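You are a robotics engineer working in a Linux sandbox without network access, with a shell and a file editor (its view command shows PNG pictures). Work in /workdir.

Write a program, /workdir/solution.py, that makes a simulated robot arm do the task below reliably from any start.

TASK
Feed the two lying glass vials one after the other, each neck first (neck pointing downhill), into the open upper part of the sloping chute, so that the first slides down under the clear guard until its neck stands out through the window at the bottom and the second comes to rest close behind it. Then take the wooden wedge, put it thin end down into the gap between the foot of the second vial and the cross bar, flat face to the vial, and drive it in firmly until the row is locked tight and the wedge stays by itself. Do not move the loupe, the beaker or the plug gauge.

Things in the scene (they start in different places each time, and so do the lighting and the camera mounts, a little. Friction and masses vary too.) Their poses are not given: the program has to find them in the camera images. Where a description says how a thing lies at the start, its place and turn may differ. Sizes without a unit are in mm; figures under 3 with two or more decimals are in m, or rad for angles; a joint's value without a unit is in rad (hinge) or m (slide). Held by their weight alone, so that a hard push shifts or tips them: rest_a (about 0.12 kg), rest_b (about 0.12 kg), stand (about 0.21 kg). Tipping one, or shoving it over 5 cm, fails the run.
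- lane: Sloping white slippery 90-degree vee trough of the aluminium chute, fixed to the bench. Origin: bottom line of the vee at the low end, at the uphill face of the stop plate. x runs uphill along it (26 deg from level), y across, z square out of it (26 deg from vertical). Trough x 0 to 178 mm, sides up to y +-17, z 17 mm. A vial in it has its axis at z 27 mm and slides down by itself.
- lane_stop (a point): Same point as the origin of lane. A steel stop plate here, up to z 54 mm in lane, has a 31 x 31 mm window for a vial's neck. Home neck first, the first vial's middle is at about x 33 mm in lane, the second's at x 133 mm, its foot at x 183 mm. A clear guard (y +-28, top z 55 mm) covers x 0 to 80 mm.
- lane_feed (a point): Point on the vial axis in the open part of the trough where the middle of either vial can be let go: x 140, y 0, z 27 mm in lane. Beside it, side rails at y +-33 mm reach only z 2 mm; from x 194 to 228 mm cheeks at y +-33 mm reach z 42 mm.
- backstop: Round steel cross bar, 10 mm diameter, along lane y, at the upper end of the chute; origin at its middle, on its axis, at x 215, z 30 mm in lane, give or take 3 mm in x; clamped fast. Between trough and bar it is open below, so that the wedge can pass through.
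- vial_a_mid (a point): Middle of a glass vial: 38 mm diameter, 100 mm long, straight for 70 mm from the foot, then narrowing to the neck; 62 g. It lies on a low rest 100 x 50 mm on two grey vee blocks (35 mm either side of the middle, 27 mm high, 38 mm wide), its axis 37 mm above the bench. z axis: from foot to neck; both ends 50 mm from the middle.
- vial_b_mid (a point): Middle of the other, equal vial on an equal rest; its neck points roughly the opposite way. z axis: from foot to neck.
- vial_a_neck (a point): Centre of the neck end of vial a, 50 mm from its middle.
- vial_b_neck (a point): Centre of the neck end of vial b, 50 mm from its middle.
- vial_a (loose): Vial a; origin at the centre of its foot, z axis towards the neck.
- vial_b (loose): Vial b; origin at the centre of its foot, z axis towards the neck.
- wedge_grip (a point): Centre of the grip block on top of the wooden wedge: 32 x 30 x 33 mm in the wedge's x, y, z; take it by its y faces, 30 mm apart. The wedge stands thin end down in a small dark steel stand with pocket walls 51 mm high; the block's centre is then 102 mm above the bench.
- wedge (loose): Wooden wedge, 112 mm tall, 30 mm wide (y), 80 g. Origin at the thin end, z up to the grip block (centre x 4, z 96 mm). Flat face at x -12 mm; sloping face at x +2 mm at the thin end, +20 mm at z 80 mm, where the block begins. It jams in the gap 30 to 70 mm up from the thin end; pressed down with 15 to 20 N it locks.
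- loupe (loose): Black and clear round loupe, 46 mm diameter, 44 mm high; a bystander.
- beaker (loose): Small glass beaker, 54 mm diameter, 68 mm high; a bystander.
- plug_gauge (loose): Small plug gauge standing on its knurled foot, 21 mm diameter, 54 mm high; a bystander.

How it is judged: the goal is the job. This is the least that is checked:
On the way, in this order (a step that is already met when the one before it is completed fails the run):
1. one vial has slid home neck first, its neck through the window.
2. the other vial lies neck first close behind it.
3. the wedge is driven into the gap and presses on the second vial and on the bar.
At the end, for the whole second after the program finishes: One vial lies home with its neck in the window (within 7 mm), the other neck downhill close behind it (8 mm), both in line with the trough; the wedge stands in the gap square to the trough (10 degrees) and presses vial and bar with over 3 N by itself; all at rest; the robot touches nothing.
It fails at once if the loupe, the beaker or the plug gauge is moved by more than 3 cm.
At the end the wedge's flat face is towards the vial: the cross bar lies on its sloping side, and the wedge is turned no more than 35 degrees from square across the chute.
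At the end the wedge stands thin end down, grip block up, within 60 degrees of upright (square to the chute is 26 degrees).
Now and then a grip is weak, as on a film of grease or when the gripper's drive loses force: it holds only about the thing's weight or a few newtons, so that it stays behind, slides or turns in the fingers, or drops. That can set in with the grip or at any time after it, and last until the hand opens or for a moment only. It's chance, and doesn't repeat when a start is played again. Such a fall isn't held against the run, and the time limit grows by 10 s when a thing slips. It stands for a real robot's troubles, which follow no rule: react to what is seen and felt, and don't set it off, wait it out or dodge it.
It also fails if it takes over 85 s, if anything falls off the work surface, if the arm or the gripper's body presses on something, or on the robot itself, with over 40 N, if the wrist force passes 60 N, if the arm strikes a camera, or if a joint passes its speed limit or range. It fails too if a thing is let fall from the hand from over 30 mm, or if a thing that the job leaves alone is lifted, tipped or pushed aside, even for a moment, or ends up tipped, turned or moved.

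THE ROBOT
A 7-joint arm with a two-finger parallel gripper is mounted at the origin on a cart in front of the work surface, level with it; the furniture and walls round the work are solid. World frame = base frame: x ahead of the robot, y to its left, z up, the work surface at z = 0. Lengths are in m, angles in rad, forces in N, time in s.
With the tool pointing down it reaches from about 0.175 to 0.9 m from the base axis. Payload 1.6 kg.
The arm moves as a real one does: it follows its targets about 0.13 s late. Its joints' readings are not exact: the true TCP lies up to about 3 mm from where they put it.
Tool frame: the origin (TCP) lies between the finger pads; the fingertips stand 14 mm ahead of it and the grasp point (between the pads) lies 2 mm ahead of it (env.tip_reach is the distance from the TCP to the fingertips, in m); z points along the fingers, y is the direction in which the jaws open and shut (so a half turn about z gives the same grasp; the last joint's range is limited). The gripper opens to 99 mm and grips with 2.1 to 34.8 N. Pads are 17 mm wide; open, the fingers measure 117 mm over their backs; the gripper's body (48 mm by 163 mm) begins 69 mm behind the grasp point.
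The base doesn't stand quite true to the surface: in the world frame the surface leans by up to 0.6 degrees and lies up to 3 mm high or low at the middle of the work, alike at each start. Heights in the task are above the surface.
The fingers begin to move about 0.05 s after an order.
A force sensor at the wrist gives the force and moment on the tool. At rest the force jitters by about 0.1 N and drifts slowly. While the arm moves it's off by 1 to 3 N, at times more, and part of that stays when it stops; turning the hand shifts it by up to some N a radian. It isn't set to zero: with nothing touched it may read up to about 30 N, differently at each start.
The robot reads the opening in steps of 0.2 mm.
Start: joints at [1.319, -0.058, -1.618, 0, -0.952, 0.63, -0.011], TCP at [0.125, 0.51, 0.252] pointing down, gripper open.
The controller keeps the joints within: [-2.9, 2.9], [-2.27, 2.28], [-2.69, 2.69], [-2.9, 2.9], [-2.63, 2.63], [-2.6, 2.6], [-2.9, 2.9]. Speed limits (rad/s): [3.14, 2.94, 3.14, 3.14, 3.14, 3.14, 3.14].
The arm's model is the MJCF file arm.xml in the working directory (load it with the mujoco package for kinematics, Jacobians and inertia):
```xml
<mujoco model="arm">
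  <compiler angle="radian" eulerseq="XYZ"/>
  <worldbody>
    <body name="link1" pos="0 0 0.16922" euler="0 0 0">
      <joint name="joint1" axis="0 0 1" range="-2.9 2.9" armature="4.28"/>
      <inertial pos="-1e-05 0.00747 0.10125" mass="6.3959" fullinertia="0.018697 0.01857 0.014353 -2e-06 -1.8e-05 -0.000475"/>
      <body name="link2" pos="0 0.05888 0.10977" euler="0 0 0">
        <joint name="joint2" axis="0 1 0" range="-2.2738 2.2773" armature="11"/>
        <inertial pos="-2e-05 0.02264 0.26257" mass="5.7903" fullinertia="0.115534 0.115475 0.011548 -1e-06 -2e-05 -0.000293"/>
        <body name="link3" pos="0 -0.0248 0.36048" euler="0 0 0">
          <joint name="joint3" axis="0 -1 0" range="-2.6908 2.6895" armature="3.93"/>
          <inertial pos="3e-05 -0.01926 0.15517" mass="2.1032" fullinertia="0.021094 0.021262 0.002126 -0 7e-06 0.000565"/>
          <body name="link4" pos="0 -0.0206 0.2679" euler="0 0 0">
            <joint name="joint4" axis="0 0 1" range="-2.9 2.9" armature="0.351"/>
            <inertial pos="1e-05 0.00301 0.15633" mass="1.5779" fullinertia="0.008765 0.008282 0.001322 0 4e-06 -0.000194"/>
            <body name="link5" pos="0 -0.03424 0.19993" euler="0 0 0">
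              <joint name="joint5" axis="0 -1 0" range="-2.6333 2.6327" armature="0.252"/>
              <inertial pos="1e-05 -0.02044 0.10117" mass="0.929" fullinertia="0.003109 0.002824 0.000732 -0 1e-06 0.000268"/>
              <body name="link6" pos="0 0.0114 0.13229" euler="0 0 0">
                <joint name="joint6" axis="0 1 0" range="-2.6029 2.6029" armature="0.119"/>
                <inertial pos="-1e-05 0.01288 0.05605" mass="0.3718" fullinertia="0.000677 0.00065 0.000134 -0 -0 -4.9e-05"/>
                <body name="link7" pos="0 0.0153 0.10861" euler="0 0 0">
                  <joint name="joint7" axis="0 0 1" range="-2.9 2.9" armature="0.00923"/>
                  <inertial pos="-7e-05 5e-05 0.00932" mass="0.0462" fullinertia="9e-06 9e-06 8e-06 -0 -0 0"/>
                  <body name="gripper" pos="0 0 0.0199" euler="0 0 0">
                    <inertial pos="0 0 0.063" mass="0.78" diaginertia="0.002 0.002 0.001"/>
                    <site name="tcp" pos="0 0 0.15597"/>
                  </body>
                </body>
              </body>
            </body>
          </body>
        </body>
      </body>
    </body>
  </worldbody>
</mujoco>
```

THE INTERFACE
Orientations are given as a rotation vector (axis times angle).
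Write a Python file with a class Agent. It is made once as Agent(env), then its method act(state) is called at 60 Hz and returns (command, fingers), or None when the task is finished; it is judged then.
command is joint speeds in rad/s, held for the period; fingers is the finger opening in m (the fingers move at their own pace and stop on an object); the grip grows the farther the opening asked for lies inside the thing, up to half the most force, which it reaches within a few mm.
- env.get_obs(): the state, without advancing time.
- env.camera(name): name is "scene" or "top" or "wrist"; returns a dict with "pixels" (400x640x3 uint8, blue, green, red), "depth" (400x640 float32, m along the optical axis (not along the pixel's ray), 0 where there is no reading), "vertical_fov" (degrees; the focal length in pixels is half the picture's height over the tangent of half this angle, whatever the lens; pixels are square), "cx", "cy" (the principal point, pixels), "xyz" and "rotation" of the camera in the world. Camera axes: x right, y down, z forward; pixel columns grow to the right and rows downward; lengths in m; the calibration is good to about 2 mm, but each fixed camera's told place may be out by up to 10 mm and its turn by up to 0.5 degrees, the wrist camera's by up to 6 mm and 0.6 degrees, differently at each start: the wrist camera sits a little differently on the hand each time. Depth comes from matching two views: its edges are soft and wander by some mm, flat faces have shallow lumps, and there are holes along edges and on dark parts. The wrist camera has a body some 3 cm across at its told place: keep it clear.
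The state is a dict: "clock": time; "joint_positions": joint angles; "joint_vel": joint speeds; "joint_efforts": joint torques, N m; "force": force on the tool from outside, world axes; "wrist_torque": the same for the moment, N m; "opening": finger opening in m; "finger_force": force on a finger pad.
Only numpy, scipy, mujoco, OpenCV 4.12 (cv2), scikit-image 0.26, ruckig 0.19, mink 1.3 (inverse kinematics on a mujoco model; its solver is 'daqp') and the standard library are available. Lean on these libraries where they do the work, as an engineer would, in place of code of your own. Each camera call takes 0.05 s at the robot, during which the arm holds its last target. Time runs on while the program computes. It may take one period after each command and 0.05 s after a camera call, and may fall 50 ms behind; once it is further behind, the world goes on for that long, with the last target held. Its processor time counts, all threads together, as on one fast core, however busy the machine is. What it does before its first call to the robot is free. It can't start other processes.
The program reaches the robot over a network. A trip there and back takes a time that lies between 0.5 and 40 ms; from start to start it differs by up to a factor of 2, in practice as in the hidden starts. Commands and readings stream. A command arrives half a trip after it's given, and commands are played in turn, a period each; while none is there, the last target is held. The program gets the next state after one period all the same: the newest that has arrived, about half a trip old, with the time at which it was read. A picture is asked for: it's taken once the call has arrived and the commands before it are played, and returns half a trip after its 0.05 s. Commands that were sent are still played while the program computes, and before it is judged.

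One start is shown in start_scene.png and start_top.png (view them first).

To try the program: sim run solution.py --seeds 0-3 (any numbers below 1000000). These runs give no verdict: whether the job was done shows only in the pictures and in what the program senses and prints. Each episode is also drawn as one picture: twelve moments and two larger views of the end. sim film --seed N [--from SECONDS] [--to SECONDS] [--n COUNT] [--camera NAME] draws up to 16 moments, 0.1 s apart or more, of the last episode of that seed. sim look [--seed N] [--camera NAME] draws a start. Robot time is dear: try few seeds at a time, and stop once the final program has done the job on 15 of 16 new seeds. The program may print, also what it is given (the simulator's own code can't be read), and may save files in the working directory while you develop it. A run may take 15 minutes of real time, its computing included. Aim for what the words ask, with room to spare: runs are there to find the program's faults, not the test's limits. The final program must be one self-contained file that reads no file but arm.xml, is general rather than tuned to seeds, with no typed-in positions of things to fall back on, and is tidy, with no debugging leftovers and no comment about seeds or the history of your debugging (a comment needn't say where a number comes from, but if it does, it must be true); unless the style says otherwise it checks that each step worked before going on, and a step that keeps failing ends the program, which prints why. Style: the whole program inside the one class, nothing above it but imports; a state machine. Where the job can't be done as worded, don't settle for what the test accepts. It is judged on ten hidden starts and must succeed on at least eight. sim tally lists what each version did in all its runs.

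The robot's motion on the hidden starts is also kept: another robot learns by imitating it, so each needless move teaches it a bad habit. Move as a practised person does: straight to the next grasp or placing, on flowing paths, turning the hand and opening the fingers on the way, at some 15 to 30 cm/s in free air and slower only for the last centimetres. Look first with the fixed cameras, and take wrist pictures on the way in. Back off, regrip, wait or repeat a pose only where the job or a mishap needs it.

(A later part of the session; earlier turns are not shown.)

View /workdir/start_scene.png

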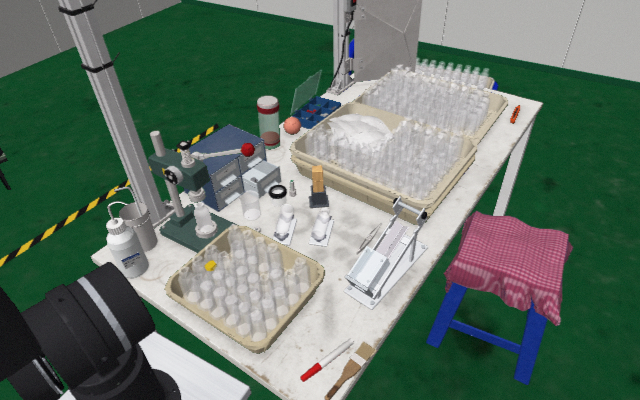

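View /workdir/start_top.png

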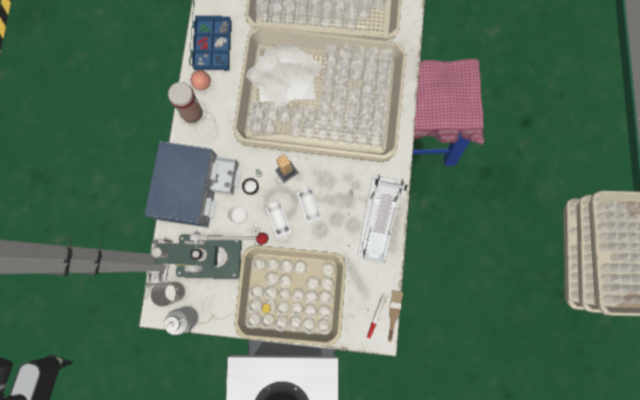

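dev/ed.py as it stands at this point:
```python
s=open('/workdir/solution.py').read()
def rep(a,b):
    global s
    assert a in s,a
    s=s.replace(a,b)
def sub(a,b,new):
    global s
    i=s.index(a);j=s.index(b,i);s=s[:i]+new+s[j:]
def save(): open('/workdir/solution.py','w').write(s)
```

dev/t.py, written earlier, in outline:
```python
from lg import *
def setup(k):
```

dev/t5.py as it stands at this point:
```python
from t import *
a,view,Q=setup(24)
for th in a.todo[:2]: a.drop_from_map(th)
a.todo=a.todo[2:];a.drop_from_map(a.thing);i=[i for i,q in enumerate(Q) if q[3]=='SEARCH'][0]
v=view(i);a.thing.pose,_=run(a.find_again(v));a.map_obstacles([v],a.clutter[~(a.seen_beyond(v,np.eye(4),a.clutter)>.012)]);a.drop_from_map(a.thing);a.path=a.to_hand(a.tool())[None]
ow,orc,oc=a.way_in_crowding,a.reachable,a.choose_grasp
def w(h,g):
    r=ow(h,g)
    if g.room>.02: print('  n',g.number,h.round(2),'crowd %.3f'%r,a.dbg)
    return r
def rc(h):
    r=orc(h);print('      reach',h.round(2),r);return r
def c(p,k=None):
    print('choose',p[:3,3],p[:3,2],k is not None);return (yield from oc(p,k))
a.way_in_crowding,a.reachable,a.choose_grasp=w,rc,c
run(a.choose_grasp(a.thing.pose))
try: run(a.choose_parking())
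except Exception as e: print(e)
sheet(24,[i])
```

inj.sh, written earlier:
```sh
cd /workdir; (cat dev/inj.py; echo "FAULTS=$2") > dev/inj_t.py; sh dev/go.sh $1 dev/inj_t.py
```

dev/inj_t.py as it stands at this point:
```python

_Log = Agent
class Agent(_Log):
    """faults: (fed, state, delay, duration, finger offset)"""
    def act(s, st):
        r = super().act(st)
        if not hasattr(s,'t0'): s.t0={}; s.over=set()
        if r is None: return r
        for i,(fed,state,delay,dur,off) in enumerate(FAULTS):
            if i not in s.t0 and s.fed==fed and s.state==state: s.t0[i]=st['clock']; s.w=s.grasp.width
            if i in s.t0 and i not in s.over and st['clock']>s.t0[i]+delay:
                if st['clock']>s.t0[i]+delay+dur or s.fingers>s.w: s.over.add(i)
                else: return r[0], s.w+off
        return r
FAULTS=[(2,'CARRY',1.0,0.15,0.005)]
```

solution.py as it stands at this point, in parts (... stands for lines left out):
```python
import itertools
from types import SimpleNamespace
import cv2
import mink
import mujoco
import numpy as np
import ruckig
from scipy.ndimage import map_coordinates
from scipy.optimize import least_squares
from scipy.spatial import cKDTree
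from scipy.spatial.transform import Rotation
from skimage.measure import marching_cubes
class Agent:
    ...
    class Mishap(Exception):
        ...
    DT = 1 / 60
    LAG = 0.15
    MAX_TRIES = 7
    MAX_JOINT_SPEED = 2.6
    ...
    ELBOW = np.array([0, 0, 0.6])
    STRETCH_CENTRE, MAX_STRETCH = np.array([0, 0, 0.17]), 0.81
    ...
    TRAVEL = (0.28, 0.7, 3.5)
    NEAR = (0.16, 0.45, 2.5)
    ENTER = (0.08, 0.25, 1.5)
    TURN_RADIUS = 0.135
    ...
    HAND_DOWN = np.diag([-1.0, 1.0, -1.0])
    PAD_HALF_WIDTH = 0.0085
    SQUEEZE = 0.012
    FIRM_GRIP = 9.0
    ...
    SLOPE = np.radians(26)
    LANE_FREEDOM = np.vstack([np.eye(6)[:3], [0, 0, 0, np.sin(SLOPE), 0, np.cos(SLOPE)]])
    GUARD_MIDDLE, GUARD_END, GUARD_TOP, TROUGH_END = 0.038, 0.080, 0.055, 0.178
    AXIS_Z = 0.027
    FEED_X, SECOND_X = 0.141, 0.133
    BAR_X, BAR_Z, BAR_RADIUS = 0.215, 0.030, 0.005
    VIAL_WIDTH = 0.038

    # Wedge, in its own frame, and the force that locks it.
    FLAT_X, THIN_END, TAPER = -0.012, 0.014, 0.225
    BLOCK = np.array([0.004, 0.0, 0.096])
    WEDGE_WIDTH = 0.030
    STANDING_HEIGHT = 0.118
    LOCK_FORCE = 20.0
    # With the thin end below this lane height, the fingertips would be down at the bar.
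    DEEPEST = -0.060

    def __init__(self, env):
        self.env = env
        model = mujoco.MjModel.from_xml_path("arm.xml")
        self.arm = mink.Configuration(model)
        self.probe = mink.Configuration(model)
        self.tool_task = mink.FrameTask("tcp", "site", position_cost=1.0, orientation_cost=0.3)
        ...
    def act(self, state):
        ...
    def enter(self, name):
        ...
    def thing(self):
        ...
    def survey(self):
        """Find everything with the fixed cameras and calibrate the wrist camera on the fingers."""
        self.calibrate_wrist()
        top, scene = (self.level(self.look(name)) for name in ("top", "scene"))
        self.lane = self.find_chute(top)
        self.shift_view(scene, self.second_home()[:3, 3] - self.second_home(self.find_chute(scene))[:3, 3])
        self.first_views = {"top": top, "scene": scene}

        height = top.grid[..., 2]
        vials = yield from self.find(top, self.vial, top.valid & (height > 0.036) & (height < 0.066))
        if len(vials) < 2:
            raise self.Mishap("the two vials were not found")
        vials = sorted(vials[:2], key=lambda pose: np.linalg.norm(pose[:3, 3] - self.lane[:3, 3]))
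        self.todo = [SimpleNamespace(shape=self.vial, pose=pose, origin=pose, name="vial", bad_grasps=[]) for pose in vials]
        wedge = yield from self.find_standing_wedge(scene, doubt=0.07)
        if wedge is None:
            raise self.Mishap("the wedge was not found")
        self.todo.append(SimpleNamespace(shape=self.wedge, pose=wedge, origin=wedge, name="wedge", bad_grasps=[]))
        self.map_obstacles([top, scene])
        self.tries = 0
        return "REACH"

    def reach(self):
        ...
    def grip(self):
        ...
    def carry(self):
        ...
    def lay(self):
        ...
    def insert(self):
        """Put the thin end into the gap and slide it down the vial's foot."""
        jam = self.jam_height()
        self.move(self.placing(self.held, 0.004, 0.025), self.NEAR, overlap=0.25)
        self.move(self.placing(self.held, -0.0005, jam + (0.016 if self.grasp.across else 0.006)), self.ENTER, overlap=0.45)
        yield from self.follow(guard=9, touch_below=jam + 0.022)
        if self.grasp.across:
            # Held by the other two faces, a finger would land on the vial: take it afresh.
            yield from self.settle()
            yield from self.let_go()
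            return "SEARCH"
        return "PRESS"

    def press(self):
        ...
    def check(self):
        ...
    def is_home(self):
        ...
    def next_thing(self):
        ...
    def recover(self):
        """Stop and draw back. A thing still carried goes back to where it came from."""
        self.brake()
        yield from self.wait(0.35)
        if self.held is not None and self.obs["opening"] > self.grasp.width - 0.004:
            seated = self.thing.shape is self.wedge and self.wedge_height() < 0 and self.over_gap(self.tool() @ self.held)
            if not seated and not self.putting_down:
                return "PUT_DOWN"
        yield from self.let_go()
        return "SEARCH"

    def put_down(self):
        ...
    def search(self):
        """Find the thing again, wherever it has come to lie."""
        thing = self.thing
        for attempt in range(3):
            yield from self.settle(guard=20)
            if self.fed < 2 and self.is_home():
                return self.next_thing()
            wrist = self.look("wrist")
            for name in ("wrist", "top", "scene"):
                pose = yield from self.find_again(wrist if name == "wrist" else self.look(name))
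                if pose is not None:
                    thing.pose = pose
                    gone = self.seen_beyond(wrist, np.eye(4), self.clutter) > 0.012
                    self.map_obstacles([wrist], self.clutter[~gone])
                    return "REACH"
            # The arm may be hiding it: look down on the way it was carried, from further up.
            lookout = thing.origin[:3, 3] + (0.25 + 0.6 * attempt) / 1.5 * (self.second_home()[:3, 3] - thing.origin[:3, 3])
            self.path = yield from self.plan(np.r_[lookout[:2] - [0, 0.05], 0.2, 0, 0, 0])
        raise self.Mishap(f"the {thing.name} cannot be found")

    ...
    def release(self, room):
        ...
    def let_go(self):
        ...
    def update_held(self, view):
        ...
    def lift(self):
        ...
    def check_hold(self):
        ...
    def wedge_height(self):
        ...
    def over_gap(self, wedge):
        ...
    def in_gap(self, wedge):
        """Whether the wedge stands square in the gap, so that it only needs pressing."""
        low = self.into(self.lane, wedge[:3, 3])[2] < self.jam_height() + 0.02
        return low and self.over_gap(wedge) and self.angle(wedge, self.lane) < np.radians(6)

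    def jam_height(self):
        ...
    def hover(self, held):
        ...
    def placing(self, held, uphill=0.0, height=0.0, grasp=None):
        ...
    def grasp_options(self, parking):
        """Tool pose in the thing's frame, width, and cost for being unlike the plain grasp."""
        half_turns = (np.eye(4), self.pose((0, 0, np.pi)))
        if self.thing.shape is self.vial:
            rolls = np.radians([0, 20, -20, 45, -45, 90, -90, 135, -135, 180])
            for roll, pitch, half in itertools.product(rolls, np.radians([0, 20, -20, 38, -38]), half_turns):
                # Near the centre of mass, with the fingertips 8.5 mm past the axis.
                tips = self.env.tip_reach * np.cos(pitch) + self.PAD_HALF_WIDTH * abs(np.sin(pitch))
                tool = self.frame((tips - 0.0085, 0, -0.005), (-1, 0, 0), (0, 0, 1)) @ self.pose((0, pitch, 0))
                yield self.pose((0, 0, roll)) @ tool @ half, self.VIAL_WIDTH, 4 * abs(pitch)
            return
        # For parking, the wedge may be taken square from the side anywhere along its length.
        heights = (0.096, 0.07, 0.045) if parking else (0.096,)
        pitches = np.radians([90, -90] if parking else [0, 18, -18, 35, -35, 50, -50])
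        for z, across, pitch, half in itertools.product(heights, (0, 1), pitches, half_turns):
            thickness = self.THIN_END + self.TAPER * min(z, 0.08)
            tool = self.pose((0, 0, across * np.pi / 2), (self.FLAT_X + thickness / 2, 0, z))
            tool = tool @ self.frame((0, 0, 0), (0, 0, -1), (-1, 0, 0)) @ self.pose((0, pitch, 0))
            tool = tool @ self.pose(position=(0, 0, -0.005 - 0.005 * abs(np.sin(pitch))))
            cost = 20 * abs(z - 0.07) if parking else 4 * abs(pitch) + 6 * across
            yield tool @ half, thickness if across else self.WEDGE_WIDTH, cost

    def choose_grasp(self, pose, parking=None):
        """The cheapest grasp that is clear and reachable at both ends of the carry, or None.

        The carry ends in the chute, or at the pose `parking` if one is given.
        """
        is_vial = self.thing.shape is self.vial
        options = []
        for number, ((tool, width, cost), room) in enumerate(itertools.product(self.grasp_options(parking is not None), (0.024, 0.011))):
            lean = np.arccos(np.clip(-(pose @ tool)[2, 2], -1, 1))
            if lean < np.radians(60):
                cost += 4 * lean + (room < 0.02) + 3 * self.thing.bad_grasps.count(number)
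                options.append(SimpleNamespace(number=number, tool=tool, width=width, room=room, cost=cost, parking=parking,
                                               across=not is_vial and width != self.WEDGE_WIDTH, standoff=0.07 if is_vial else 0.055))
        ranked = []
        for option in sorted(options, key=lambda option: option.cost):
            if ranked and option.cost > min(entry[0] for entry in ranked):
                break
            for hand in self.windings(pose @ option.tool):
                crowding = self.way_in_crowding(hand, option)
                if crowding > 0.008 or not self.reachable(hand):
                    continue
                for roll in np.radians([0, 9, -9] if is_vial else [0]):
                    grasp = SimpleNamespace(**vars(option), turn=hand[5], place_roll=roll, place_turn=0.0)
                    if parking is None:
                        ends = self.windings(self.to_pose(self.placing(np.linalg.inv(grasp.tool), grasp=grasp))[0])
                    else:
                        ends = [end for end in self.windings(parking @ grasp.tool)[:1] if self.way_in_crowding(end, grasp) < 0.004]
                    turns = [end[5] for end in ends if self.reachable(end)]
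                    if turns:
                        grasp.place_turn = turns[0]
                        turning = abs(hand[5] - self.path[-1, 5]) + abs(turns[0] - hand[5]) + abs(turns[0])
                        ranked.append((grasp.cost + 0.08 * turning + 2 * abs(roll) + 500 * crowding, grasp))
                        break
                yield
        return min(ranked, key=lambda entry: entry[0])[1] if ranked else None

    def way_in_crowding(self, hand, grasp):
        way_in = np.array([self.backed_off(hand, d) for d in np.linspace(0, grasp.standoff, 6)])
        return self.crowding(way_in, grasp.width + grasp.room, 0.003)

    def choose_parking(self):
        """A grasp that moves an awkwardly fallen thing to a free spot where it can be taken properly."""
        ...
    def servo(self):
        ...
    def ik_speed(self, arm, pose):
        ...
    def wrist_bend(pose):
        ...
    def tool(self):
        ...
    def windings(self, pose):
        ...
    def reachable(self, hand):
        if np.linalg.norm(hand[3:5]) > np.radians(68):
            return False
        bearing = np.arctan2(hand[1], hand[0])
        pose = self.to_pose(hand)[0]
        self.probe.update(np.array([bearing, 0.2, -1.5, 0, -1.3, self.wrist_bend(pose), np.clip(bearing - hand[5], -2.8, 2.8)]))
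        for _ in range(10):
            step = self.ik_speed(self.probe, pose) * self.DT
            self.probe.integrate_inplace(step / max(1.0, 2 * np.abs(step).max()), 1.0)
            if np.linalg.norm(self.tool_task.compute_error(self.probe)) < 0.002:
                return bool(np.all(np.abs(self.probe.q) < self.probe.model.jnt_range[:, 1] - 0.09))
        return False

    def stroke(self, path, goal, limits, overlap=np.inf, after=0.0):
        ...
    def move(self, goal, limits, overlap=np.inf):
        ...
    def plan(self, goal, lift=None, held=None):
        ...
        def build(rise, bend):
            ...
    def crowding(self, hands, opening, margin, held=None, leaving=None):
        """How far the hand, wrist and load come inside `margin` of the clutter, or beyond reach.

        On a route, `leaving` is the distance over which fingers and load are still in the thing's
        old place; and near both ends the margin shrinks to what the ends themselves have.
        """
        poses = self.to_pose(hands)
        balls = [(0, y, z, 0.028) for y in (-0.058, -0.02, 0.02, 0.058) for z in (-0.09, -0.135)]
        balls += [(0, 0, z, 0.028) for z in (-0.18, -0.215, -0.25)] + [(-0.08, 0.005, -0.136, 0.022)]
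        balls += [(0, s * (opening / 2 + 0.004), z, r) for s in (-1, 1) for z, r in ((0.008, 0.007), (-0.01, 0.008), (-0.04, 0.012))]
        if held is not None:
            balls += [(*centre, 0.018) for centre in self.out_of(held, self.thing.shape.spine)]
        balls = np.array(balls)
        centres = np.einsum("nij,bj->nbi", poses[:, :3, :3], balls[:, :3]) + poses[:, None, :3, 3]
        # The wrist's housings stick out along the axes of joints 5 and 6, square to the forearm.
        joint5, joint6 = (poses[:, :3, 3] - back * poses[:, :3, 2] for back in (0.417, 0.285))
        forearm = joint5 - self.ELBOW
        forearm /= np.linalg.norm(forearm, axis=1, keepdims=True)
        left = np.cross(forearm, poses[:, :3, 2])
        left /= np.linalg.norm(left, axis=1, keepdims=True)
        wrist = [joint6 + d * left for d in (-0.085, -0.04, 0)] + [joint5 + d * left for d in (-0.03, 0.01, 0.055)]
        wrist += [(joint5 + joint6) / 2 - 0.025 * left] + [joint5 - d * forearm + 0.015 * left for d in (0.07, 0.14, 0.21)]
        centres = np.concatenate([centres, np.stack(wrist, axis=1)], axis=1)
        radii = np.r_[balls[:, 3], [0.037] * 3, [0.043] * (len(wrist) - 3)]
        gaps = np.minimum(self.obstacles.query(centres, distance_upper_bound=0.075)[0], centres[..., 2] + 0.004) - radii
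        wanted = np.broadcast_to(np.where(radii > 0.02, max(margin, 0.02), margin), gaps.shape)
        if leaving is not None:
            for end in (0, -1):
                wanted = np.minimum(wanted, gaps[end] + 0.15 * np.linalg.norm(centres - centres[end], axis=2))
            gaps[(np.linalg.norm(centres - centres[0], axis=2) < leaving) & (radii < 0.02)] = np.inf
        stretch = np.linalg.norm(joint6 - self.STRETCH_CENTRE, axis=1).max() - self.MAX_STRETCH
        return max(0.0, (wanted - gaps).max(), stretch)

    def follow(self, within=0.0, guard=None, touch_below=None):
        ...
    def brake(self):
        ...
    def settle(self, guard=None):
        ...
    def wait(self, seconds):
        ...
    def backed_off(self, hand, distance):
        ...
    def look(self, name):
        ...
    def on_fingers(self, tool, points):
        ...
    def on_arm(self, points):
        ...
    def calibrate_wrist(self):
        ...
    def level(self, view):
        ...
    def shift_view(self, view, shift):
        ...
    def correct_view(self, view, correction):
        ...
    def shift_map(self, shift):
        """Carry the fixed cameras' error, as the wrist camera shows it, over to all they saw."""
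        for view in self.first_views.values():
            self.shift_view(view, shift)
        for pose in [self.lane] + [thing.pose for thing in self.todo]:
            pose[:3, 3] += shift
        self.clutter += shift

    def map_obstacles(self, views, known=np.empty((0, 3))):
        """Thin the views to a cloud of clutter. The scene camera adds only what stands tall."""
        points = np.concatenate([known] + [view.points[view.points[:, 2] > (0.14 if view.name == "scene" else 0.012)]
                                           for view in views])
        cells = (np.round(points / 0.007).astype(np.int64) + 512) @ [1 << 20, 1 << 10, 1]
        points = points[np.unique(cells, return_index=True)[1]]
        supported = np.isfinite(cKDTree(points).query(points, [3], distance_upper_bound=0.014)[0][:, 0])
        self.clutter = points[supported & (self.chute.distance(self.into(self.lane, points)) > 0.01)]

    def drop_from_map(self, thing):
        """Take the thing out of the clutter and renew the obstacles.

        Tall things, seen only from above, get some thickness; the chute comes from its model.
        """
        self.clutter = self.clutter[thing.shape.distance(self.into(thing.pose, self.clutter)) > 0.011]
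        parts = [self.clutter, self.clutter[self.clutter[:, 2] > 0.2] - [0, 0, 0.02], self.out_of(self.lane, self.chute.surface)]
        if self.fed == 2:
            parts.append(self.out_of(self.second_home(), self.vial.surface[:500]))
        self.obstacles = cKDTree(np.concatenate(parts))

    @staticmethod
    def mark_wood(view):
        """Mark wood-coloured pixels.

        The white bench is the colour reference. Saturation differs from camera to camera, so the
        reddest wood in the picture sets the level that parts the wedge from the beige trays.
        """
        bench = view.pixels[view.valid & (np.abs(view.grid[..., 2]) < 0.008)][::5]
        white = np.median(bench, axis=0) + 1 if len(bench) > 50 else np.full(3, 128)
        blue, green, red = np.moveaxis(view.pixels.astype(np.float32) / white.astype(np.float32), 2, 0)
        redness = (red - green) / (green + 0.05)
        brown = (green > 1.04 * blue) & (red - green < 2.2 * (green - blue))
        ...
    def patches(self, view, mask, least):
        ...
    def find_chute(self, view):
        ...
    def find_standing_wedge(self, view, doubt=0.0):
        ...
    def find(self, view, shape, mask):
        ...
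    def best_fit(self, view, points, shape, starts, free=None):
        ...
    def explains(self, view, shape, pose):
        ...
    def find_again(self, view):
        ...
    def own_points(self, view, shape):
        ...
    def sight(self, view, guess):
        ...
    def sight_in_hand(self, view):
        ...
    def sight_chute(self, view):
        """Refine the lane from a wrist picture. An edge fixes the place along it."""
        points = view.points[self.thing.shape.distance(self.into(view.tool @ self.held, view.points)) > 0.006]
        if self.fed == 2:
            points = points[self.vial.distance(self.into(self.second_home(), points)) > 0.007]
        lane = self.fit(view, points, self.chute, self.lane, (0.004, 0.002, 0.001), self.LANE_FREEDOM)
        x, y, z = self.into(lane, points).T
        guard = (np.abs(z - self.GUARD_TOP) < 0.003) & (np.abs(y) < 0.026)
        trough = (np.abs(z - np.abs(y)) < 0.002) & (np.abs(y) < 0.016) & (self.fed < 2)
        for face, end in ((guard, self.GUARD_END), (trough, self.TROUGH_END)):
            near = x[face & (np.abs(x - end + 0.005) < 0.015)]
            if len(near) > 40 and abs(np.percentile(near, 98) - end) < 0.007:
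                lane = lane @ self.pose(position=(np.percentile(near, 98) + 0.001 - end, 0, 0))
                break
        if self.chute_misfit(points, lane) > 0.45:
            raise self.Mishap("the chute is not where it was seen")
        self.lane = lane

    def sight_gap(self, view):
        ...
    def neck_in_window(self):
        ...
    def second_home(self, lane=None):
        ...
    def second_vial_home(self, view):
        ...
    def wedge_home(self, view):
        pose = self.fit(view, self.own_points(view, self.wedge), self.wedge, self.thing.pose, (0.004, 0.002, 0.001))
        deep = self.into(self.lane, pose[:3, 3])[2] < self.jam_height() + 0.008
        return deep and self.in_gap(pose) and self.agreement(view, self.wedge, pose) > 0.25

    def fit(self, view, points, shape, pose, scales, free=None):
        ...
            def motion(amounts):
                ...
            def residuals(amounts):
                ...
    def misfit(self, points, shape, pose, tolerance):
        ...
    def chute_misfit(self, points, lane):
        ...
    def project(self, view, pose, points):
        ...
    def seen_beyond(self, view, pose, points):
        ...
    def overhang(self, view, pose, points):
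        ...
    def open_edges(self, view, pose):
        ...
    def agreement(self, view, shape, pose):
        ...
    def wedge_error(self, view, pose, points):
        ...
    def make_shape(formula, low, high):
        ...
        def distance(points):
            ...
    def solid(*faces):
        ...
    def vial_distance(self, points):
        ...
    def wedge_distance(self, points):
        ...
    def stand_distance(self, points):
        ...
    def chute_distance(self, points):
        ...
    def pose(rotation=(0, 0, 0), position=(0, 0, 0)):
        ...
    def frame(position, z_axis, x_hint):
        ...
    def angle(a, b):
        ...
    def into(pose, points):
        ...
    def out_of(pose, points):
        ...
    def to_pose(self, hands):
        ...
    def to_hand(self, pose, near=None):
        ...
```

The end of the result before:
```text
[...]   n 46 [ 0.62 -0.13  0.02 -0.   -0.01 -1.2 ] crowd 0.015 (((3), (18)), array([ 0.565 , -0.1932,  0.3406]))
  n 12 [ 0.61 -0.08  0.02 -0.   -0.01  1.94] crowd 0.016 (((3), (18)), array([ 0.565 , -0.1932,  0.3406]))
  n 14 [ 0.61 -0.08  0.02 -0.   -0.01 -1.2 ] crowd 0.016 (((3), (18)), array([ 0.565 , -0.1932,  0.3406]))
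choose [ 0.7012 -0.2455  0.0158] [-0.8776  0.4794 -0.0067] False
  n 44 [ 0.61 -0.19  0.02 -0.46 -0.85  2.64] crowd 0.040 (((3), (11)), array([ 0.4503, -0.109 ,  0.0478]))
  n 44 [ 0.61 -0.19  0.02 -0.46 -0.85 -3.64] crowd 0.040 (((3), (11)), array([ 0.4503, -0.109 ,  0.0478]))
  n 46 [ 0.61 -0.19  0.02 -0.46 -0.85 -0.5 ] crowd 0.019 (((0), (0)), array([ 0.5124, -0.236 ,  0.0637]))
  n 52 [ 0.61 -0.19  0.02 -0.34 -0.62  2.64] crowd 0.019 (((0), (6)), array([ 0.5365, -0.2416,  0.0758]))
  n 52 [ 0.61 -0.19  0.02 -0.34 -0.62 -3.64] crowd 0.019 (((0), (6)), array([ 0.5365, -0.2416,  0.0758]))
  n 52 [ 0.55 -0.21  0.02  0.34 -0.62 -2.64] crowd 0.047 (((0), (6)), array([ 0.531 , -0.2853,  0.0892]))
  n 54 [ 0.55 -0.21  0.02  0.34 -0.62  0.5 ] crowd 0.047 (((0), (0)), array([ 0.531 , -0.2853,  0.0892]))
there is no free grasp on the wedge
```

```bash
cd /workdir/dev; cat > e14.py <<'E'
from ed import *
sub("    def map_obstacles","        cells = ",'''    def map_obstacles(self, *clouds):
        """Thin point clouds to a cloud of clutter, without the bench, the chute and stray points."""
        points = np.concatenate(clouds)
        points = points[points[:, 2] > 0.012]
''')
rep("self.map_obstacles([top, scene])","self.map_obstacles(top.points, scene.points[scene.points[:, 2] > 0.14])")
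rep("self.map_obstacles([wrist], self.clutter[~gone])","ahead = self.into(wrist.tool, wrist.points)[:, 2] > 0.04\n                    self.map_obstacles(self.clutter[~gone], wrist.points[ahead])")
save()
E
python e14.py; sh inj.sh 7 "[(2,'CARRY',1.0,0.15,0.005)]";  sh inj.sh 6 "[(2,'CARRY',1.2,0.15,0.005)]"
```

```text
seed 7: ran (45.61 s, 0.57 s of it while the program computed)
  peaks (forces smoothed over 0.04 s; joint_speed as a share of its limit): {'wrist_N': 26.71, 'joint_speed': 0.74}
  printed:
    logs/025
    3.98 sight d [-1.3 -0.1  0.7] ag 0.89 turn -2.78 -0.21 0
    7.13 inhand [-2.2  0.   0.8] [ 0.  -0.1  0. ] ag 0.90 ff 17.4
    7.21 chute d [ 4.2 -1.2 -1.1] [-0.5  0.  -1. ]
    10.20 sight d [2.  0.1 0.7] ag 0.90 turn 0.29 -0.23 0
    13.04 inhand [-0.6 -0.   0.7] [-0.   0.1  0. ] ag 0.89 ff 17.4
    13.12 chute d [-1.1 -0.3 -0.2] [ 0.2 -0.   0.3]
    16.13 sight d [-3.9 -1.1  0. ] ag 0.75 turn -0.08 -0.23 0
    18.6 s, CARRY: the wedge slipped out of the fingers
    19.20 SEARCH
    20.08 sight none
    20.08 sight none
    20.08 sight none
    20.28 find wrist (array([ 0.6344, -0.158 ,  0.0133]), array([-0.062 ,  0.9981, -0.0006]), array([ 0.9978,  0.062 , -0.0242]))
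    20.9 s, REACH: there is no free grasp on the wedge
    21.72 SEARCH
    22.60 sight none
    22.60 sight none
    22.83 sight d [ 0.4 -0.1  0.3] ag 0.51 turn -0.08 -0.23 0
    22.83 find wrist (array([ 0.6348, -0.1581,  0.0136]), array([-0.0709,  0.9975, -0.0073]), array([ 0.9975,  0.0709, -0.0046]))
    23.4 s, REACH: there is no free grasp on the wedge
    24.27 SEARCH
    25.16 sight none
    25.16 sight none
    25.38 sight d [-2.9  0.9 -0.1] ag 0.52 turn -0.08 -0.23 0
    25.38 find wrist (array([ 0.6319, -0.1573,  0.0135]), array([-0.0245,  0.9997, -0.0049]), array([ 0.9997,  0.0244, -0.0094]))
    27.32 sight d [ 4.5  0.7 -0.9] ag 0.69 turn -1.54 -1.58 54
    30.20 inhand [-0.5 -0.   0.7] [-0. -0. -0.] ag 0.72 ff 17.3
    30.22 chute d [ 1. -0. -1.] [-0.1 -0.  -0.2]
    30.23 gap 182.7->182.2 213.4 jam -23.5
    31.92 SEARCH
    32.91 sight d [ 4.   6.9 -7. ] ag 0.62 turn -1.54 -1.58 54
    32.91 find wrist (array([ 0.6234, -0.289 ,  0.0957]), array([-0.4742, -0.0501,  0.879 ]), array([ 0.8606, -0.2372,  0.4507]))
    33.98 sight d [ 0.1 -0.9  0.6] ag 0.86 turn -0.23 -0.23 0
    35.66 inhand [0.4 0.  0.5] [ 0.   0.1 -0. ] ag 0.91 ff 17.3
    35.74 chute d [-4.8 -0.6  0.6] [-0.   0.  -0.1]
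    35.76 gap 182.2->182.2 217.7 jam -42.7
    37.83 pressed h -31.0 [-1.9  0.2 21.9]
    38.84 wedge False [195.5  -2.1 -30.9] [ 0.2  0.3 -0.6] ag 0.71
    39.06 wedge False [196.1  -1.  -30.8] [ 0.9 -0.1 -0.6] ag 0.73
    39.1 s, CHECK: the wedge has not come to its place in the chute
    39.73 SEARCH
    40.68 sight d [ 0.6 -2.3  2.5] ag 0.70 turn -0.23 -0.23 0
    40.68 find wrist (array([ 0.6235, -0.2998,  0.0864]), array([-0.4304,  0.0948,  0.8977]), array([ 0.8775, -0.1891,  0.4407]))
    41.17 sight d [ 0.4  1.7 -0.1] ag 0.75 turn -0.21 -0.23 4
    43.02 pressed h -31.5 [ 0.2 -0.1 20.9]
    44.04 wedge False [195.4   1.9 -32. ] [ 3.1  0.3 -0.9] ag 0.53
    44.25 wedge False [195.4   1.3 -32.1] [ 2.6  0.3 -1.6] ag 0.54
    44.2 s, CHECK: the wedge has not come to its place in the chute
    Giving up: 7 tries at this step failed, the last because the wedge has not come to its place in the chute.
    44.25 FAILED
seed 7 drawn, picture: /workdir/pics/film_35_7.png
1 run
seed 6: ran (25.87 s, 0.62 s of it while the program computed)
  peaks (forces smoothed over 0.04 s; joint_speed as a share of its limit): {'wrist_N': 1.33, 'joint_speed': 0.74}
  printed:
    logs/026
    4.10 sight d [3.7 3.  1.8] ag 0.84 turn -2.87 -0.19 0
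    7.32 inhand [-1.7 -0.   1.2] [ 0.  -0.2 -0. ] ag 0.93 ff 17.4
    7.40 chute d [-1.5 -0.7 -1.5] [-0.1 -0.  -0.2]
    10.38 sight d [ 0.5 -3.1  1.4] ag 0.85 turn -0.57 -0.19 40
    13.14 inhand [ 0.6 -0.   1.1] [ 0.   0.2 -0. ] ag 0.92 ff 17.4
    13.22 chute d [ 0.5 -0.  -0. ] [0.1 0.  0.3]
    16.31 sight d [-5.6  0.3 -5. ] ag 0.74 turn -0.16 -0.19 0
    19.0 s, CARRY: the wedge slipped out of the fingers
    19.56 SEARCH
    20.44 sight none
    20.44 sight none
    20.44 sight none
    20.64 find wrist (array([ 0.5694, -0.1503,  0.0258]), array([-0.4625,  0.8824, -0.0861]), array([ 0.8863,  0.4627, -0.0194]))
    20.6 s, REACH: there is no free grasp on the wedge
    21.45 SEARCH
    22.33 sight none
    22.33 sight none
    22.57 sight d [-1.9  0.2 -0.5] ag 0.50 turn -0.16 -0.19 0
    22.57 find wrist (array([ 0.5674, -0.1501,  0.0254]), array([-0.4394,  0.8947, -0.0804]), array([ 0.8981,  0.4392, -0.0207]))
    22.6 s, REACH: there is no free grasp on the wedge
    23.31 SEARCH
    24.19 sight none
    24.19 sight none
    24.42 sight d [0.3 0.8 0.1] ag 0.49 turn -0.16 -0.19 0
    24.42 find wrist (array([ 0.5677, -0.1493,  0.0254]), array([-0.4502,  0.8892, -0.0819]), array([ 0.8929,  0.449 , -0.0334]))
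    24.4 s, REACH: there is no free grasp on the wedge
    Giving up: 7 tries at this step failed, the last because there is no free grasp on the wedge.
    24.42 FAILED
seed 6 drawn, picture: /workdir/pics/film_36_6.png
1 run
```

```bash
cd /workdir/dev; cat > e15.py <<'E'
from ed import *
rep("touch_below=jam + 0.022","touch_below=self.SEATED")
rep("    # With the thin end below this lane height, the fingertips would be down at the bar.\n    DEEPEST = -0.060\n",
"    # Lane heights of the thin end: well inside the gap, and so deep that the fingertips near the bar.\n    SEATED, DEEPEST = 0.004, -0.060\n")
rep("self.wedge_height() < 0 and","self.wedge_height() < self.SEATED and")
rep("[2] < self.jam_height() + 0.02\n","[2] < self.SEATED\n")
rep('''        deep = self.into(self.lane, pose[:3, 3])[2] < self.jam_height() + 0.008
        return deep and''','''        stayed = self.into(self.thing.pose, pose[:3, 3])[2] < 0.008
        return stayed and''')
sub("        if self.fed == 2:\n            points = points[self.vial","        if self.chute_misfit(points, lane) > 0.45",'''        if self.fed == 2:
            # The second vial hides the edges, and its foot is the reference along the lane now.
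            points = points[self.vial.distance(self.into(self.second_home(), points)) > 0.007]
            free = np.vstack([np.eye(6)[1:3], self.LANE_FREEDOM[3]])
            lane = self.fit(view, points, self.chute, self.lane, (0.003, 0.001), free)
        else:
            lane = self.fit(view, points, self.chute, self.lane, (0.004, 0.002, 0.001), self.LANE_FREEDOM)
            x, y, z = self.into(lane, points).T
            guard = (np.abs(z - self.GUARD_TOP) < 0.003) & (np.abs(y) < 0.026)
            trough = (np.abs(z - np.abs(y)) < 0.002) & (np.abs(y) < 0.016)
            for face, end in ((guard, self.GUARD_END), (trough, self.TROUGH_END)):
                near = x[face & (np.abs(x - end + 0.005) < 0.015)]
                if len(near) > 40 and abs(np.percentile(near, 98) - end) < 0.007:
                    lane = lane @ self.pose(position=(np.percentile(near, 98) + 0.001 - end, 0, 0))
                    break
''')
save()
E
python e15.py; cd ..; cat > dev/t5.py <<'E'
from t import *
import solution
src=open('solution.py').read().replace("        return max(0.0, (wanted - gaps).max(), stretch)","        self.dbg=(int(np.unravel_index((wanted-gaps).argmax(),gaps.shape)[1]),self.obstacles.data[self.obstacles.query(centres.reshape(-1,3)[(wanted-gaps).argmax()])[1]].round(2))\n        return max(0.0, (wanted - gaps).max(), stretch)")
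ns={};exec(src,ns);Agent.crowding=ns['Agent'].crowding
for k in map(int,sys.argv[1:]):
  a,view,Q=setup(k)
  for th in a.todo[:2]: a.drop_from_map(th)
  a.todo=a.todo[2:];a.drop_from_map(a.thing);i=[i for i,q in enumerate(Q) if q[3]=='SEARCH'][0]
  v=view(i);a.thing.pose,_=run(a.find_again(v));a.map_obstacles(a.clutter[~(a.seen_beyond(v,np.eye(4),a.clutter)>.012)],v.points[a.into(v.tool,v.points)[:,2]>.04]);a.drop_from_map(a.thing);a.path=a.to_hand(a.tool())[None]
  ow,orc,oc=a.way_in_crowding,a.reachable,a.choose_grasp;rec=[]
  def w(h,g):
    r=ow(h,g);rec.append((round(r,3),g.number,a.dbg,h.round(2)));return r
  def c(p,k=None):
    rec.clear();r=yield from oc(p,k);print('choose',a.out_of(p,a.wedge.centre).round(2),p[:3,2].round(1),k is not None,r is not None,min(rec,key=lambda x:x[0]) if rec else None);return r
  a.way_in_crowding,a.choose_grasp=w,c
  run(a.choose_grasp(a.thing.pose))
  try: run(a.choose_parking())
  except Exception as e: print(e)
E
python dev/t5.py 25 26 | sed 's/np.float64//g;s/array//g'
```

```text
choose [ 0.63 -0.1   0.01] [-0.1  1.  -0. ] False False ((0.008), 54, (6, ([0.67, 0.  , 0.05])), ([ 0.63, -0.06,  0.02, -0.7 , -0.02, -1.5 ]))
choose [ 0.62 -0.19  0.02] [-0.9  0.5 -0. ] False True ((0.004), 55, (16, ([ 0.59, -0.13,  0.03])), ([ 0.58, -0.16,  0.02, -0.35, -0.6 , -0.49]))
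choose [ 0.63 -0.1   0.01] [-0.1  1.  -0. ] True False (0.0, 28, (0, ([ 0.74, -0.09,  0.09])), ([ 0.63, -0.09,  0.02, -0.  ,  0.02,  1.63]))
choose [ 0.62 -0.22  0.02] [-0.9  0.5 -0. ] False False ((0.017), 46, (0, ([ 0.49, -0.24,  0.08])), ([ 0.58, -0.19,  0.02, -0.47, -0.84, -0.49]))
choose [ 0.62 -0.25  0.02] [-0.9  0.5 -0. ] False False ((0.045), 44, (6, ([ 0.49, -0.24,  0.08])), ([ 0.58, -0.22,  0.02, -0.47, -0.84,  2.65]))
choose [ 0.65 -0.19  0.02] [-0.9  0.5 -0. ] False True (0.0, 54, (15, ([ 0.65, -0.14,  0.02])), ([ 0.61, -0.16,  0.02, -0.35, -0.6 , -0.49]))
choose [ 0.63 -0.1   0.01] [-0.1  1.  -0. ] True False (0.0, 28, (0, ([ 0.74, -0.09,  0.09])), ([ 0.63, -0.09,  0.02, -0.  ,  0.02,  1.63]))
choose [ 0.65 -0.22  0.02] [-0.9  0.5 -0. ] False False ((0.016), 46, (0, ([ 0.51, -0.24,  0.06])), ([ 0.61, -0.19,  0.02, -0.47, -0.84, -0.49]))
choose [ 0.65 -0.25  0.02] [-0.9  0.5 -0. ] False False ((0.035), 52, (6, ([ 0.53, -0.26,  0.09])), ([ 0.61, -0.22,  0.02, -0.35, -0.6 ,  2.65]))
choose [ 0.59 -0.19  0.02] [-0.9  0.5 -0. ] False True ((0.0), 54, (0, ([ 0.46, -0.23,  0.1 ])), ([ 0.55, -0.16,  0.02, -0.35, -0.6 , -0.49]))
choose [ 0.63 -0.1   0.01] [-0.1  1.  -0. ] True False (0.0, 28, (0, ([ 0.74, -0.09,  0.09])), ([ 0.63, -0.09,  0.02, -0.  ,  0.02,  1.63]))
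choose [ 0.59 -0.22  0.02] [-0.9  0.5 -0. ] False False ((0.028), 54, (0, ([ 0.47, -0.23,  0.1 ])), ([ 0.55, -0.19,  0.02, -0.35, -0.6 , -0.49]))
choose [ 0.62 -0.19  0.02] [-1.  0. -0.] False False ((0.042), 52, (6, ([ 0.49, -0.24,  0.11])), ([ 0.58, -0.19,  0.02, -0.02, -0.7 , -3.13]))
choose [ 0.62 -0.22  0.02] [-1.  0. -0.] False False ((0.043), 52, (6, ([ 0.51, -0.27,  0.1 ])), ([ 0.58, -0.22,  0.02, -0.02, -0.7 , -3.13]))
choose [ 0.65 -0.19  0.02] [-1.  0. -0.] False False ((0.038), 52, (6, ([ 0.55, -0.24,  0.08])), ([ 0.61, -0.19,  0.02, -0.02, -0.7 , -3.13]))
choose [ 0.65 -0.22  0.02] [-1.  0. -0.] False False ((0.046), 44, (7, ([ 0.48, -0.27,  0.11])), ([ 0.61, -0.22,  0.02, -0.02, -0.96, -3.13]))
choose [ 0.65 -0.25  0.02] [-1.  0. -0.] False False ((0.046), 44, (4, ([ 0.52, -0.27,  0.09])), ([ 0.61, -0.25,  0.02, -0.02, -0.96, -3.13]))
choose [ 0.59 -0.19  0.02] [-1.  0. -0.] False False ((0.044), 52, (6, ([ 0.48, -0.24,  0.11])), ([ 0.55, -0.19,  0.02, -0.02, -0.7 , -3.13]))
choose [ 0.59 -0.22  0.02] [-1.  0. -0.] False False ((0.046), 44, (4, ([ 0.45, -0.24,  0.09])), ([ 0.55, -0.22,  0.02, -0.02, -0.96, -3.13]))
choose [ 0.56 -0.19  0.02] [-1.  0. -0.] False False ((0.045), 44, (0, ([ 0.41, -0.13,  0.09])), ([ 0.52, -0.19,  0.02, -0.02, -0.96, -3.13]))
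choose [ 0.62 -0.22  0.02] [-0.6  0.8 -0. ] False False ((0.035), 44, (18, ([0.48, 0.03, 0.3 ])), ([ 0.6 , -0.18,  0.02, -0.76, -0.58,  2.25]))
choose [ 0.62 -0.25  0.02] [-0.6  0.8 -0. ] False False ((0.024), 46, (18, ([0.47, 0.02, 0.3 ])), ([ 0.6 , -0.21,  0.02, -0.76, -0.58, -0.89]))
choose [ 0.65 -0.22  0.02] [-0.6  0.8 -0. ] False False ((0.038), 44, (24, ([0.47, 0.08, 0.26])), ([ 0.63, -0.18,  0.02, -0.76, -0.58,  2.25]))
choose [ 0.65 -0.25  0.02] [-0.6  0.8 -0. ] False False ((0.029), 44, (21, ([0.46, 0.04, 0.3 ])), ([ 0.63, -0.21,  0.02, -0.76, -0.58,  2.25]))
choose [ 0.59 -0.22  0.02] [-0.6  0.8 -0. ] False False ((0.02), 54, (24, ([0.47, 0.02, 0.32])), ([ 0.57, -0.18,  0.02, -0.56, -0.42, -0.89]))
choose [ 0.62 -0.19  0.02] [-0.9 -0.5 -0. ] False False ((0.046), 52, (4, ([ 0.52, -0.26,  0.12])), ([ 0.58, -0.21,  0.02,  0.32, -0.62, -2.63]))
choose [ 0.65 -0.19  0.02] [-0.9 -0.5 -0. ] False False ((0.046), 44, (3, ([ 0.49, -0.25,  0.11])), ([ 0.61, -0.21,  0.02,  0.45, -0.85, -2.63]))
choose [ 0.65 -0.22  0.02] [-0.9 -0.5 -0. ] False False ((0.046), 44, (4, ([ 0.54, -0.3 ,  0.09])), ([ 0.61, -0.24,  0.02,  0.45, -0.85, -2.63]))
choose [ 0.65 -0.25  0.02] [-0.9 -0.5 -0. ] False False ((0.046), 52, (4, ([ 0.57, -0.31,  0.09])), ([ 0.61, -0.27,  0.02,  0.32, -0.62, -2.63]))
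choose [ 0.59 -0.19  0.02] [-0.9 -0.5 -0. ] False False ((0.044), 52, (6, ([ 0.53, -0.29,  0.09])), ([ 0.55, -0.21,  0.02,  0.32, -0.62, -2.63]))
there is no free grasp on the wedge
choose [ 0.55 -0.1   0.02] [-0.5  0.9 -0.1] False False ((0.05), 52, (24, ([0.43, 0.18, 0.3 ])), ([ 0.53, -0.06,  0.02, -0.7 , -0.35,  2.06]))
choose [ 0.62 -0.21  0.02] [-0.9  0.5 -0.1] False False ((0.013), 54, (0, ([ 0.49, -0.24,  0.09])), ([ 0.58, -0.19,  0.02, -0.39, -0.68, -0.49]))
choose [ 0.65 -0.21  0.02] [-0.9  0.5 -0.1] False False ((0.012), 54, (0, ([ 0.53, -0.24,  0.08])), ([ 0.61, -0.19,  0.02, -0.39, -0.68, -0.49]))
choose [ 0.62 -0.21  0.02] [-1.   0.  -0.1] False False ((0.046), 44, (7, ([ 0.44, -0.26,  0.09])), ([ 0.57, -0.21,  0.02, -0.01, -1.05, -3.13]))
choose [ 0.65 -0.18  0.02] [-1.   0.  -0.1] False False ((0.039), 52, (6, ([ 0.54, -0.24,  0.08])), ([ 0.6 , -0.18,  0.02, -0.02, -0.78, -3.14]))
choose [ 0.65 -0.21  0.02] [-1.   0.  -0.1] False False ((0.044), 52, (6, ([ 0.51, -0.26,  0.11])), ([ 0.6 , -0.21,  0.02, -0.02, -0.78, -3.14]))
choose [ 0.59 -0.21  0.02] [-1.   0.  -0.1] False False ((0.044), 52, (6, ([ 0.46, -0.26,  0.11])), ([ 0.54, -0.21,  0.02, -0.02, -0.78, -3.14]))
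choose [ 0.65 -0.21  0.02] [-0.6  0.8 -0.1] False False ((0.027), 44, (21, ([0.42, 0.15, 0.24])), ([ 0.62, -0.17,  0.02, -0.83, -0.64,  2.25]))
choose [ 0.62 -0.18  0.02] [-0.9 -0.5 -0.1] False False ((0.046), 44, (3, ([ 0.45, -0.25,  0.1 ])), ([ 0.58, -0.2 ,  0.02,  0.49, -0.92, -2.63]))
choose [ 0.65 -0.18  0.02] [-0.9 -0.5 -0.1] False False ((0.047), 44, (3, ([ 0.47, -0.25,  0.1 ])), ([ 0.61, -0.2 ,  0.02,  0.49, -0.92, -2.63]))
choose [ 0.65 -0.21  0.02] [-0.9 -0.5 -0.1] False False ((0.046), 52, (6, ([ 0.57, -0.31,  0.09])), ([ 0.61, -0.23,  0.02,  0.36, -0.7 , -2.64]))
there is no free grasp on the wedge
```

```bash
cd /workdir/dev; cat > e16.py <<'E'
from ed import *
rep("[90, -90] if parking else [0, 18, -18, 35, -35, 50, -50]","[90, -90, 70, -70] if parking else [0, 18, -18, 35, -35, 50, -50, 63, -63]")
rep("np.radians(68)","np.radians(72)")
sub("                    if parking is None:\n                        ends","                    if turns:",'''                    if parking is None:
                        place = self.to_pose(self.placing(np.linalg.inv(grasp.tool), grasp=grasp))[0]
                    else:
                        place = parking @ grasp.tool
                    turns = [end[5] for end in self.windings(place)
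                             if self.way_in_crowding(end, grasp, fingers=parking is not None) < 0.008 and self.reachable(end)]
''')
rep('''    def way_in_crowding(self, hand, grasp):''','''    def way_in_crowding(self, hand, grasp, fingers=True):''')
rep("return self.crowding(way_in, grasp.width + grasp.room, 0.003)","return self.crowding(way_in, grasp.width + grasp.room, 0.003 if fingers else -np.inf)")
rep("distance_upper_bound=0.075","distance_upper_bound=0.075")
rep("else 4 * abs(pitch) + 6 * across","else 5 * abs(pitch) + 6 * across")
save()
E
python e16.py; cd ..; sed -i 's/def w(h,g):/def w(h,g,**k):/;s/ow(h,g)/ow(h,g,**k)/' dev/t5.py; python dev/t5.py 24 25 26 10| sed 's/np.float64//g;s/array//g' | grep -v "False False" | cut -c1-150; python dev/off.py | grep "^      " | awk '{printf "%s ",$NF}'
```

```text
choose [ 0.62 -0.12  0.01] [-0.4  0.9 -0. ] False True (0.0, 68, (6, ([ 0.48, -0.29,  0.11])), ([ 0.57, -0.29,  0.21,  1.04, -0.5 ,  1.62]))
choose [ 0.62 -0.19  0.02] [-0.9  0.5 -0. ] False True (0.0, 62, (0, ([ 0.48, -0.29,  0.11])), ([ 0.57, -0.29,  0.21,  0.8 , -0.53, -1.59]))
choose [ 0.62 -0.12  0.01] [-0.4  0.9 -0. ] True True (0.0, 85, (15, ([ 0.6 , -0.13,  0.02])), ([ 0.62, -0.13,  0.02, -0.  , -0.01,  1.94]))
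choose [ 0.63 -0.1   0.01] [-0.1  1.  -0. ] False True (0.0, 68, (0, ([0.67, 0.  , 0.05])), ([ 0.63, -0.06,  0.02, -0.47, -0.01,  1.64]))
choose [ 0.62 -0.19  0.02] [-0.9  0.5 -0. ] False True (0.0, 62, (0, ([ 0.48, -0.29,  0.11])), ([ 0.57, -0.29,  0.21,  0.8 , -0.52, -1.58]))
choose [ 0.63 -0.1   0.01] [-0.1  1.  -0. ] True True (0.0, 52, (0, ([ 0.74, -0.09,  0.09])), ([ 0.63, -0.09,  0.02, -0.  ,  0.02,  1.63]))
there is no free grasp on the wedge
there is no free grasp on the wedge
0 2 0 0 0 0 0 0 0 2 0 0 0 2 0 0 2 0 0 40 0 0 0 0
```

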